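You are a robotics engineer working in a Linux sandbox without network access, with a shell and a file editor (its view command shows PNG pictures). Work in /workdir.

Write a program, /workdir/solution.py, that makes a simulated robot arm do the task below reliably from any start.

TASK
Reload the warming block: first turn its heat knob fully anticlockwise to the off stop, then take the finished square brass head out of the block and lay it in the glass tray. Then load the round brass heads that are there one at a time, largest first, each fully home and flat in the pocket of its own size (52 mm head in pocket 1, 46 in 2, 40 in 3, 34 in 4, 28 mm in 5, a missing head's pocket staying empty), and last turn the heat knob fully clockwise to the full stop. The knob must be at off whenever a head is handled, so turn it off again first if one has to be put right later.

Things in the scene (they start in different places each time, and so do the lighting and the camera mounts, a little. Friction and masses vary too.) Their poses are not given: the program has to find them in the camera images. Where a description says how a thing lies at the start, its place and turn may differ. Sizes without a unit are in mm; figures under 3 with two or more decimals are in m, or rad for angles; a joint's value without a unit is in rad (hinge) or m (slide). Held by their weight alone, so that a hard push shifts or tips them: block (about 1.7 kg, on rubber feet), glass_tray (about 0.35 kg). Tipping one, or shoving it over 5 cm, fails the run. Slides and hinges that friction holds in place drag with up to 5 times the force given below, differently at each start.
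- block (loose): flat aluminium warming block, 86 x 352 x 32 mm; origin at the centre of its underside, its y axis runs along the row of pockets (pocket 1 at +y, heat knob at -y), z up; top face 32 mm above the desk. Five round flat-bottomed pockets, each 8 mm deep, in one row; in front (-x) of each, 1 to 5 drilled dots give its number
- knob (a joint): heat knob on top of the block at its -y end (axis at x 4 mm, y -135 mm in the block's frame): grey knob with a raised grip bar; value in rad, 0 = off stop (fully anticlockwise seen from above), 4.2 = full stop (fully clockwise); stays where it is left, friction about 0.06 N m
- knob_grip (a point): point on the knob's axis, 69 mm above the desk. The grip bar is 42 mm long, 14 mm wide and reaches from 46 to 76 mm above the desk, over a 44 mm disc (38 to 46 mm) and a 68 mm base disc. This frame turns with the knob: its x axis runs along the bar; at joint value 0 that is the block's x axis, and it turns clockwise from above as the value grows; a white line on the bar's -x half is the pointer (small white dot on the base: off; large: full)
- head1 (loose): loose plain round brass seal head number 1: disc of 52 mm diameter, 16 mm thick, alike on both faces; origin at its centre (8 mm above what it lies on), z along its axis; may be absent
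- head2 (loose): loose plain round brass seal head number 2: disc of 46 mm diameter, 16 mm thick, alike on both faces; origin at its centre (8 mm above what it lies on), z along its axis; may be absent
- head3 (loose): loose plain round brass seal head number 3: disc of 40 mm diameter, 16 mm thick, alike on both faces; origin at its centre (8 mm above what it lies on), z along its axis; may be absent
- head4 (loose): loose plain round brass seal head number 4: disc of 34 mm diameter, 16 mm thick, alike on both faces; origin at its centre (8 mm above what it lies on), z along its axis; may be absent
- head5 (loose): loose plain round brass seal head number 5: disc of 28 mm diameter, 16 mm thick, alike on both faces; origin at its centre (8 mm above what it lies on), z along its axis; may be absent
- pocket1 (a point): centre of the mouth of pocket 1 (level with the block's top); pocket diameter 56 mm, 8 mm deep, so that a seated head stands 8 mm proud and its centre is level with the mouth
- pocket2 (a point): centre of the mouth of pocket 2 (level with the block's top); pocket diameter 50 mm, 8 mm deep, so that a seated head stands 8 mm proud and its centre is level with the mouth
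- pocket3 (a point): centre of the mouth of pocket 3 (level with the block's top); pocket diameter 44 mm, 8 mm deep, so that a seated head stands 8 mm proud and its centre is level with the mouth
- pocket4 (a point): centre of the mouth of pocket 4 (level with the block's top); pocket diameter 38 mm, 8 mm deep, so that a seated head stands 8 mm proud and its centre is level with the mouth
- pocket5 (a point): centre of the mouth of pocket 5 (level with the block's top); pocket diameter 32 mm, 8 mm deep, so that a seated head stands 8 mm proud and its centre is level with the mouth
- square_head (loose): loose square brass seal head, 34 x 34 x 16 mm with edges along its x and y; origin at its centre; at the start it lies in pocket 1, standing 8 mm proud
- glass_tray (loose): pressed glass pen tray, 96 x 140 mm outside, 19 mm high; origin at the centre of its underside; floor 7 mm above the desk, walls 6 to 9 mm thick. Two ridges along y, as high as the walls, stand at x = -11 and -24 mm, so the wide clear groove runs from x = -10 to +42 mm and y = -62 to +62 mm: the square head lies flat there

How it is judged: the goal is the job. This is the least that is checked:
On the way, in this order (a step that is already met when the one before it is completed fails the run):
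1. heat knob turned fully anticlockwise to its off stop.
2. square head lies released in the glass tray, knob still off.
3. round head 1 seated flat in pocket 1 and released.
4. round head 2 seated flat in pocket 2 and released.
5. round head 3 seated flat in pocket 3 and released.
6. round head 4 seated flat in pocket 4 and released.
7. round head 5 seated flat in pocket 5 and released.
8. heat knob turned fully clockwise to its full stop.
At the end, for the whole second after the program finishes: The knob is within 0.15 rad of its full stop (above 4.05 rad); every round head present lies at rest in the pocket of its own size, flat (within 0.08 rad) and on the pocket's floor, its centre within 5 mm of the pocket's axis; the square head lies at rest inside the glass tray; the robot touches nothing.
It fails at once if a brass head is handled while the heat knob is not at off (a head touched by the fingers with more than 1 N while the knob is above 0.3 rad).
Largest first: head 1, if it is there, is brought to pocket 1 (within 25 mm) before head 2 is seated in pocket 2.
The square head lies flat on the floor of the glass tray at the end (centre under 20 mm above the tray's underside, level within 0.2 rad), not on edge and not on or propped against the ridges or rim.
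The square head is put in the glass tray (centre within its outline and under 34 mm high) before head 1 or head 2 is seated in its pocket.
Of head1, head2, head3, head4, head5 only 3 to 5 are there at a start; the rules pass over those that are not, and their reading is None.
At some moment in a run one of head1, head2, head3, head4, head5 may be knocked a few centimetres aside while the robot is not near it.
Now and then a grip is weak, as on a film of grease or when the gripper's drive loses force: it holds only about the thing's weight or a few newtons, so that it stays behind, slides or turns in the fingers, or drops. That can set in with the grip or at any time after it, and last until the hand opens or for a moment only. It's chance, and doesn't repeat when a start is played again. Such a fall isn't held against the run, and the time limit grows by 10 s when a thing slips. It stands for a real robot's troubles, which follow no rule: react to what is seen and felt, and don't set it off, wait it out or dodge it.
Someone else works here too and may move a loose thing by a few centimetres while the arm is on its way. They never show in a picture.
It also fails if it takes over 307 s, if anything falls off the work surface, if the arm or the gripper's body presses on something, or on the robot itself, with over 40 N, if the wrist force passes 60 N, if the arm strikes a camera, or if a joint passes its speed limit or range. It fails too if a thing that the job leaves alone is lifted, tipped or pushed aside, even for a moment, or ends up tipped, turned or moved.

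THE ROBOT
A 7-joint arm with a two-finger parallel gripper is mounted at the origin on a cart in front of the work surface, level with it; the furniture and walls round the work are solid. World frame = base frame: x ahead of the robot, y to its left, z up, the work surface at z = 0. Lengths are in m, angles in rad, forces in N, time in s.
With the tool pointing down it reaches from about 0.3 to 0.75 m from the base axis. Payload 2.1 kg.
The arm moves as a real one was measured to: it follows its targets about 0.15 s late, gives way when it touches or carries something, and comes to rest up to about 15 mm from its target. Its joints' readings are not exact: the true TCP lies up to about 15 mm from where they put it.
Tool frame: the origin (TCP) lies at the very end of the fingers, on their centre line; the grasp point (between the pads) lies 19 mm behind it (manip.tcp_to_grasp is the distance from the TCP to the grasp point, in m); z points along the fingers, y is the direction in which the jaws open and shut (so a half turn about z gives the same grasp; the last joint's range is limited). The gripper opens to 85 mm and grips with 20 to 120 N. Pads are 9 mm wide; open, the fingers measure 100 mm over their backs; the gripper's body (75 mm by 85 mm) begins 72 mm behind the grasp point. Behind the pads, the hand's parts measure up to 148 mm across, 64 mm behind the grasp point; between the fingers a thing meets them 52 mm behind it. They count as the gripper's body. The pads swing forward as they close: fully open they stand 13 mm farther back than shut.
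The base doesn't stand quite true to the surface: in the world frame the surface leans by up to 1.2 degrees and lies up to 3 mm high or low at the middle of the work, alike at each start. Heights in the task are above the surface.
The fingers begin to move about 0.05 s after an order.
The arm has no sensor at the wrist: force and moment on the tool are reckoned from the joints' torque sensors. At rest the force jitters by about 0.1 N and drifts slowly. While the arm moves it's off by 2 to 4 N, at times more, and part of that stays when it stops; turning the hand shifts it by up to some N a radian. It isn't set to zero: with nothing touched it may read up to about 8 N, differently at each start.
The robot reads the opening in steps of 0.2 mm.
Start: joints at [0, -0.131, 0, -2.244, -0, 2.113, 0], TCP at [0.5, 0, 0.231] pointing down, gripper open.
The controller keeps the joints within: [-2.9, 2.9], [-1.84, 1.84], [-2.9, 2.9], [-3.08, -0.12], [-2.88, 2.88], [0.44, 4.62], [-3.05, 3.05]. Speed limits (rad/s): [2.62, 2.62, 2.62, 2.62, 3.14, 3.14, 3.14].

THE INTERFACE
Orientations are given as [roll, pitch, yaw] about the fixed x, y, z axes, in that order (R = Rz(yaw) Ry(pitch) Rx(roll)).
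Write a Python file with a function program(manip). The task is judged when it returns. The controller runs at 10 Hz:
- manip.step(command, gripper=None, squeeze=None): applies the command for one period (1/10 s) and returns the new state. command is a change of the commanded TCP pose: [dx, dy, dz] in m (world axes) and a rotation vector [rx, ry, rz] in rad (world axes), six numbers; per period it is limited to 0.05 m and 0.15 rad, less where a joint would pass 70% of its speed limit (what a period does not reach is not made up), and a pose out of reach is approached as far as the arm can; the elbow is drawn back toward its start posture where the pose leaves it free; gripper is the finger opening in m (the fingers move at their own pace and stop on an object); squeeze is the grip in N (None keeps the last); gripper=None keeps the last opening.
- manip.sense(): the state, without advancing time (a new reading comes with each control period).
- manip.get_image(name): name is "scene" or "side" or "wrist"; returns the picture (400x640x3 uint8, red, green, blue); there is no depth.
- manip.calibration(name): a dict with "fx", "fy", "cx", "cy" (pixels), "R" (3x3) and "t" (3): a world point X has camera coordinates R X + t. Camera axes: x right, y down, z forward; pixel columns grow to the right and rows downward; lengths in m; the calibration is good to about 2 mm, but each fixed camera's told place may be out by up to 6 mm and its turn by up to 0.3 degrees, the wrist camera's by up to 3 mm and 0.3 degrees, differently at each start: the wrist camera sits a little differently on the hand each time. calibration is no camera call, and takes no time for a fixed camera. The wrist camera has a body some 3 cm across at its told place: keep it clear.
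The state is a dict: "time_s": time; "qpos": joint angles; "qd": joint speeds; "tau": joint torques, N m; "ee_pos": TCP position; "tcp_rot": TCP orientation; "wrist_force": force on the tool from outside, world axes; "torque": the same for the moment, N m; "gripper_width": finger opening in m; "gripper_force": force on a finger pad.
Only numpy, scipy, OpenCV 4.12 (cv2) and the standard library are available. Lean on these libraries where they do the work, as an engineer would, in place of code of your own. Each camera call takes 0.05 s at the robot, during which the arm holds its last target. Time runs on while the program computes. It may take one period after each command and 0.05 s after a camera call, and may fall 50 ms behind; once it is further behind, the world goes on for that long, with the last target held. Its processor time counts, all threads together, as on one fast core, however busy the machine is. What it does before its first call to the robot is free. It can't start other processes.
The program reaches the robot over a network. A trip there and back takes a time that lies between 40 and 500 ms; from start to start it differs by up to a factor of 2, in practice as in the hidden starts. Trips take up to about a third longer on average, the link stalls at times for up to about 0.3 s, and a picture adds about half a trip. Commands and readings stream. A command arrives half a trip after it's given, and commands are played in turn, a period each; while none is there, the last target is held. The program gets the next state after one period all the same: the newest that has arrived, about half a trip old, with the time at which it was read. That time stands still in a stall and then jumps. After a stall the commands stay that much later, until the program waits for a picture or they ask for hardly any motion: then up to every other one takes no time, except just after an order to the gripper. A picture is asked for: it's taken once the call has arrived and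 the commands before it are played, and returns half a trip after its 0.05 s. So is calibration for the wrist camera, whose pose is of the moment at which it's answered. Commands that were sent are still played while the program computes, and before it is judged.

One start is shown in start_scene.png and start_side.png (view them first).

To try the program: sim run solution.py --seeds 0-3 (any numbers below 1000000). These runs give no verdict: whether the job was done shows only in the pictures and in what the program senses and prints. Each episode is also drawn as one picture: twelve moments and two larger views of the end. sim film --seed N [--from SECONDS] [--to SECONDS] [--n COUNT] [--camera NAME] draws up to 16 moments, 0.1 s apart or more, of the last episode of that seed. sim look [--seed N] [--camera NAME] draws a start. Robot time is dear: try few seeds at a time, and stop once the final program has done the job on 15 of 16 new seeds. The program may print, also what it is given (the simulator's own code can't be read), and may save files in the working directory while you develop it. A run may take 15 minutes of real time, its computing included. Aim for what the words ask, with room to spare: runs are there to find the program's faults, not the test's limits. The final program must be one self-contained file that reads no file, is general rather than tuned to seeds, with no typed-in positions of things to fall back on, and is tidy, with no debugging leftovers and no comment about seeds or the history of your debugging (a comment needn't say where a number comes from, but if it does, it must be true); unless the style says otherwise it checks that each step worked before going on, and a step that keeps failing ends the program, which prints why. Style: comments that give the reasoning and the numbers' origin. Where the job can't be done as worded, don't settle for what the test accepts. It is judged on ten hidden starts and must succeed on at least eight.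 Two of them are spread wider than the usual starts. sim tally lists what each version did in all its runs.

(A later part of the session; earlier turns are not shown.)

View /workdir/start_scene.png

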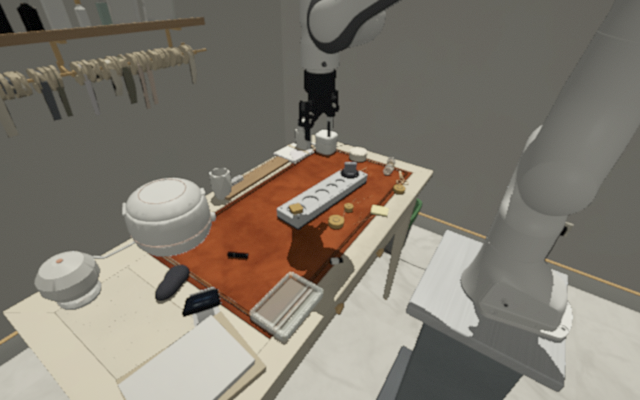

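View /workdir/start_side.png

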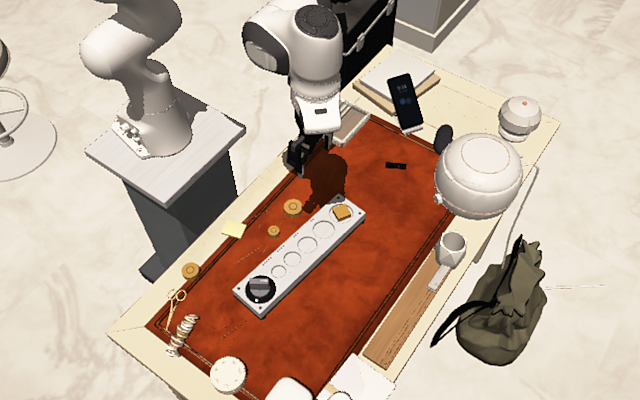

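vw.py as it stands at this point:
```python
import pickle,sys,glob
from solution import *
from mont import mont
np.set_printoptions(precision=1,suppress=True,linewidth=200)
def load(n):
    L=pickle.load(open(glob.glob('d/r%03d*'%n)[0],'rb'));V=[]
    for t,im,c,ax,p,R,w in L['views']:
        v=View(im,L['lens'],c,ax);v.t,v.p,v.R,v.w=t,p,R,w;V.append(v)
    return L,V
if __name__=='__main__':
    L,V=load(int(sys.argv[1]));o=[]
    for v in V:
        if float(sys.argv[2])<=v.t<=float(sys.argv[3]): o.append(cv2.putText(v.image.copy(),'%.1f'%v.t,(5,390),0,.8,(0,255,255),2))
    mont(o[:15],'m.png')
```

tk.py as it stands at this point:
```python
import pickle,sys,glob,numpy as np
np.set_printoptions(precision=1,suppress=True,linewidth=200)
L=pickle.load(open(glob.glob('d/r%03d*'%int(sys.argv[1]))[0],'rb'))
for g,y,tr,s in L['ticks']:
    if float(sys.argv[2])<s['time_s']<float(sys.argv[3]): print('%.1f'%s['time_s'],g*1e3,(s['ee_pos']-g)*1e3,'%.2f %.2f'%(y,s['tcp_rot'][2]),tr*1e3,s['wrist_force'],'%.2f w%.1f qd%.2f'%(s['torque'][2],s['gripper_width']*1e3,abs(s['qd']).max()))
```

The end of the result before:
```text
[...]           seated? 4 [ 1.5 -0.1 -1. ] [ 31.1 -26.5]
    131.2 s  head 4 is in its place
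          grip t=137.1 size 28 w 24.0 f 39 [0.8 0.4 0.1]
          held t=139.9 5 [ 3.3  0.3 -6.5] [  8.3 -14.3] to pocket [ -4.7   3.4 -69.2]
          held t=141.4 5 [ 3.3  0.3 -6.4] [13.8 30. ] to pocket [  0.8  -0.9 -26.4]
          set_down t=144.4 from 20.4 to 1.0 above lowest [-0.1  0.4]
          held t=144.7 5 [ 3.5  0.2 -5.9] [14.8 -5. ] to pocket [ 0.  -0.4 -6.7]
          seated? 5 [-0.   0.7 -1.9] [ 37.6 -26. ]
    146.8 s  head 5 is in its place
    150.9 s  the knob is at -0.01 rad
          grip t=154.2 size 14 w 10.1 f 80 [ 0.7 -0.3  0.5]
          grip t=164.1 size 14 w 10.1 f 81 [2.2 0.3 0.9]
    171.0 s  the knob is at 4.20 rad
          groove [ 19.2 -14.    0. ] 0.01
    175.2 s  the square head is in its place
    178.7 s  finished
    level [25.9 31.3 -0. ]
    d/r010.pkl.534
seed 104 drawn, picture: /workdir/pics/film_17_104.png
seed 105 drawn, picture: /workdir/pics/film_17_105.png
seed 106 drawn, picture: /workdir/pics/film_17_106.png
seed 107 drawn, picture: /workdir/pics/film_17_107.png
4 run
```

```bash
cd /workdir && python3 vw.py 8 30 71; cp m.png m1.png; python3 vw.py 11 122 156; cp m.png m2.png; python3 vw.py 11 70 92; python3 tk.py 8 33 35.5;  python3 tk.py 11 78 81.5
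```

View /workdir/m1.png

View /workdir/m2.png

View /workdir/m.png

```text
33.0 [601.3 113.8  55.8] [ 0.9 -1.   4.8] -0.21 -0.19 [-1.1  0.7  3.8] [ 0.5 -2.4  2.1] 0.24 w48.1 qd0.01
33.1 [601.3 113.7  51.9] [ 0.9 -1.1  8.6] -0.21 -0.19 [-1.2  0.9  3.8] [ 0.9 -2.4  2.1] 0.25 w48.1 qd0.02
33.2 [601.3 113.6  48. ] [ 0.5 -1.1 11.9] -0.21 -0.19 [-1.3  1.1  3.8] [ 1.6 -3.2  3.5] 0.32 w48.1 qd0.03
33.3 [601.3 113.5  44.6] [-0.6 -1.2 12.9] -0.21 -0.19 [-1.4  1.2  3.8] [ 0.  -3.3  2.4] 0.27 w48.1 qd0.06
33.4 [601.3 113.4  42.2] [-1.5 -1.1 10.6] -0.21 -0.19 [-1.3  1.4  3.8] [ 0.3 -2.7  2.2] 0.25 w48.1 qd0.10
33.5 [601.3 113.4  41.3] [-1.7 -1.   6.9] -0.21 -0.19 [-1.1  1.6  3.8] [-0.5 -2.4  1.9] 0.17 w48.1 qd0.08
33.6 [601.3 113.4  41.3] [-1.5 -1.   3.2] -0.21 -0.19 [-0.9  1.8  3.8] [ 1.5 -2.5  2.9] 0.28 w48.1 qd0.07
33.7 [601.3 113.4  41.3] [-1.3 -1.   1.2] -0.21 -0.19 [-0.7  1.9  3.8] [ 1.  -2.7  2.6] 0.27 w48.1 qd0.04
33.8 [601.3 113.4  41.3] [-1.  -1.   0.7] -0.21 -0.19 [-0.5  2.   3.8] [ 0.1 -1.6  3. ] 0.16 w48.1 qd0.01
33.9 [601.3 113.4  41.3] [-0.8 -1.   0.8] -0.21 -0.19 [-0.5  2.   3.8] [-0.3 -2.3  2.9] 0.19 w48.1 qd0.01
34.0 [601.3 113.4  41.3] [-0.7 -0.9  0.8] -0.21 -0.19 [-0.5  2.   3.8] [-0.4 -2.   2.5] 0.14 w43.2 qd0.01
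34.1 [601.3 113.4  41.3] [-0.4 -0.3  1.4] -0.21 -0.19 [-0.5  2.   3.8] [ 0.5 -2.4  2.1] 0.19 w31.0 qd0.05
34.2 [601.3 113.4  41.3] [-0.3  0.2  1.6] -0.21 -0.20 [-0.5  2.   3.8] [ 0.1 -2.1  0.7] 0.20 w31.0 qd0.03
34.3 [601.3 113.4  41.3] [-0.3  0.4  1.6] -0.21 -0.20 [-0.5  2.   3.8] [-0.2 -2.3  0.9] 0.18 w31.0 qd0.01
34.4 [601.3 113.4  44.2] [-0.3  0.5 -1.3] -0.21 -0.20 [-0.5  2.   3.5] [-0.2 -2.5  0.9] 0.17 w32.2 qd0.01
34.5 [601.3 113.4  51.8] [-0.3  0.5 -8.9] -0.21 -0.20 [-0.4  1.9  3.5] [-0.1 -2.1  1.1] 0.18 w32.2 qd0.01
34.6 [601.3 113.4  62.6] [ -0.3   0.5 -19.7] -0.21 -0.20 [-0.4  1.9  3.5] [-0.4 -2.4  0.9] 0.19 w32.2 qd0.01
34.7 [601.3 113.4  74.9] [  0.7   0.7 -30. ] -0.21 -0.20 [-0.4  1.9  3.5] [ 0.5 -2.  -0.2] 0.17 w32.2 qd0.06
34.8 [601.3 113.4  87.3] [  2.7   1.4 -34.6] -0.21 -0.21 [-0.4  1.9  3.5] [ 0.4 -1.5  1.2] 0.17 w23.1 qd0.20
34.9 [601.6 113.5  89.5] [  4.5   1.6 -23.1] -0.21 -0.21 [-0.4  1.9  3.5] [ 0.6 -1.9  0.7] 0.19 w0.9 qd0.30
35.0 [602.3 113.9  94.8] [  4.2   1.3 -12.9] -0.21 -0.21 [-0.4  1.9  3.5] [ 0.2 -2.3  2.3] 0.21 w0.0 qd0.30
35.1 [603.1 114.3 101. ] [ 2.5  0.6 -7.5] -0.21 -0.21 [-0.4  1.9  3.5] [ 0.1 -2.2  2.7] 0.20 w0.0 qd0.17
35.2 [603.8 114.6 106.3] [ 0.9  0.1 -8.1] -0.21 -0.21 [-0.9  1.7  3.5] [ 0.1 -3.   2.7] 0.25 w0.0 qd0.07
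35.3 [604.1 114.8 108.5] [ 0.8  0.2 -8.3] -0.21 -0.21 [-1.3  1.5  3.5] [ 0.5 -1.7  1.9] 0.17 w0.0 qd0.08
35.4 [604.1 114.8 108.5] [ 1.   0.3 -7.8] -0.19 -0.21 [-1.6  1.4  3.5] [ 0.3 -1.   1.9] 0.12 w0.0 qd0.08
78.1 [ 589.5 -295.1   39. ] [ 2.1 -0.7 -1.1] -0.61 -0.60 [-5.7  0.6  6.1] [ 1.5 -2.4  1. ] 0.18 w60.0 qd0.02
78.2 [ 589.5 -295.1   39. ] [ 2.1 -0.9 -1. ] -0.61 -0.60 [-6.   0.7  6.2] [ 1.7 -2.4  1.2] 0.18 w60.0 qd0.02
78.2 [ 589.5 -295.1   39. ] [ 2.1 -0.9 -0.9] -0.61 -0.60 [-6.3  0.8  6.4] [ 1.2 -2.2  0.7] 0.18 w60.0 qd0.02
78.4 [ 589.5 -295.1   38. ] [ 2.2 -1.   0.4] -0.61 -0.60 [-6.5  1.   6.5] [ 1.9 -2.2  0.9] 0.15 w60.0 qd0.02
78.5 [ 589.5 -295.1   35.5] [ 2.3 -1.   3.1] -0.61 -0.60 [-6.8  1.1  6.5] [ 1.7 -2.6  0.5] 0.21 w60.0 qd0.01
78.6 [ 589.5 -295.1   32. ] [ 2.2 -0.9  6.4] -0.61 -0.60 [-7.1  1.2  6.5] [ 1.8 -2.2  0.4] 0.16 w60.0 qd0.01
78.7 [ 589.5 -295.1   28.2] [ 1.2 -0.4  9.3] -0.61 -0.60 [-7.4  1.3  6.5] [ 2.5 -1.4  0.8] 0.03 w60.0 qd0.03
78.8 [ 589.5 -295.1   24.7] [-1.   0.7 10.8] -0.61 -0.60 [-7.6  1.4  6.5] [ 2.6 -1.3  1.7] 0.02 w60.0 qd0.05
78.9 [ 589.5 -295.1   22.1] [-3.2  1.7 11.1] -0.61 -0.60 [-7.4  1.3  6.5] [ 1.6 -1.6  0.4] 0.11 w60.0 qd0.06
79.0 [ 589.5 -295.1   21.2] [-4.6  2.4 10. ] -0.61 -0.60 [-7.   1.1  6.5] [ 2.  -1.2  1.4] 0.04 w60.0 qd0.06
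79.1 [ 589.5 -295.1   21.2] [-5.1  2.6  7.4] -0.61 -0.60 [-6.5  0.8  6.5] [ 2.1 -0.8  0.5] -0.01 w60.0 qd0.05
79.2 [ 589.5 -295.1   21.2] [-4.9  2.5  5. ] -0.61 -0.60 [-6.   0.4  6.5] [ 2.  -0.9  0.8] 0.02 w60.0 qd0.05
79.3 [ 589.5 -295.1   21.2] [-4.7  2.4  3.7] -0.61 -0.60 [-5.5  0.1  5.9] [ 2.7 -1.5  1. ] 0.06 w60.0 qd0.02
79.4 [ 589.5 -295.1   21.2] [-4.5  2.2  3.6] -0.61 -0.60 [-4.9 -0.2  5.5] [ 2.3 -1.2  1.4] 0.00 w60.0 qd0.01
79.5 [ 589.5 -295.1   21.2] [-4.3  2.   3.6] -0.61 -0.60 [-4.4 -0.5  5. ] [ 2.4 -1.   1.1] -0.02 w60.0 qd0.01
79.6 [ 589.5 -295.1   21.2] [-4.3  2.   3.2] -0.61 -0.60 [-3.9 -0.8  4.5] [ 2.1 -0.3  2. ] -0.08 w60.0 qd0.01
79.7 [ 589.5 -295.1   21.2] [-4.3  1.9  2.4] -0.61 -0.60 [-3.4 -1.   4.1] [2.4 0.2 1.4] -0.14 w60.0 qd0.01
79.8 [ 589.5 -295.1   21.2] [-4.   1.9  1.9] -0.61 -0.60 [-2.9 -1.3  3.8] [1.1 0.2 0.8] -0.07 w60.0 qd0.02
79.9 [ 589.5 -295.1   21.2] [-3.5  1.7  1.6] -0.61 -0.60 [-2.3 -1.5  3.6] [ 1.4 -1.1  1.2] 0.05 w60.0 qd0.02
80.0 [ 589.5 -295.1   21.2] [-2.8  1.4  1.4] -0.61 -0.60 [-1.9 -1.7  3.4] [ 1.7 -1.3  1. ] 0.08 w60.0 qd0.02
80.1 [ 589.5 -295.1   21.2] [-2.1  1.   1.3] -0.61 -0.60 [-1.5 -1.9  3.2] [ 2.4 -1.1  0.6] 0.00 w60.0 qd0.03
80.2 [ 589.5 -295.1   21.2] [-1.5  0.7  1.2] -0.61 -0.60 [-1.3 -2.1  3. ] [ 1.6 -0.8  1.3] 0.02 w60.0 qd0.02
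80.3 [ 589.5 -295.1   21.2] [-1.1  0.5  1. ] -0.61 -0.60 [-1.1 -2.2  2.9] [ 1.6 -1.5  1.2] 0.10 w60.0 qd0.01
80.4 [ 589.5 -295.1   21.2] [-1.   0.4  0.8] -0.61 -0.60 [-0.9 -2.2  2.7] [ 1.1 -1.2  0.5] 0.08 w60.0 qd0.01
80.5 [ 589.5 -295.1   21.2] [-0.9  0.4  0.7] -0.61 -0.60 [-0.9 -2.2  2.7] [ 0.8 -1.8  0.9] 0.14 w60.0 qd0.01
80.6 [ 589.5 -295.1   21.2] [-0.9  0.4  0.6] -0.61 -0.60 [-0.9 -2.2  2.7] [ 1.  -1.   1.1] 0.07 w56.4 qd0.01
80.7 [ 589.5 -295.1   21.2] [-0.8 -0.1  0.8] -0.61 -0.60 [-0.9 -2.2  2.7] [-4.2  2.2 13.5] 0.06 w43.2 qd0.10
80.8 [ 589.5 -295.1   21.2] [-0.3 -1.2  1.8] -0.61 -0.60 [-0.9 -2.2  2.7] [ 3.4 -1.4 -0.5] -0.00 w42.3 qd0.04
80.9 [ 589.5 -295.1   21.2] [-1.4 -0.7  1.1] -0.61 -0.60 [-0.9 -2.2  2.7] [ 0.6 -0.3 -0.1] 0.02 w36.6 qd0.02
81.0 [ 589.5 -295.1   21.2] [-1.5 -0.8  0.9] -0.61 -0.60 [-0.9 -2.2  2.7] [ 2.  -1.1  0.3] -0.01 w14.4 qd0.01
81.1 [ 589.5 -295.1   21.2] [-1.5 -0.8  0.9] -0.61 -0.60 [-0.9 -2.2  2.7] [ 1.7 -1.1  0.3] 0.03 w0.0 qd0.00
81.2 [ 589.5 -295.1   21.2] [-1.5 -0.9  0.9] -0.61 -0.60 [-0.9 -2.2  2.7] [ 1.6 -1.2 -0.1] 0.07 w0.0 qd0.00
81.3 [ 589.5 -295.1   21.2] [-1.5 -0.9  0.9] -0.61 -0.60 [-0.9 -2.2  2.7] [ 1.8 -1.4 -0.1] 0.08 w0.0 qd0.00
81.4 [ 589.5 -295.1   21.2] [-1.5 -0.9  0.9] -0.61 -0.60 [-0.9 -2.2  2.7] [ 1.7 -0.7 -0.1] 0.01 w0.0 qd0.00
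81.5 [ 589.5 -295.1   21.2] [-1.6 -1.   0.9] -0.61 -0.60 [-0.9 -2.2  2.7] [ 1.9 -1.3  0.1] 0.03 w3.6 qd0.00
```

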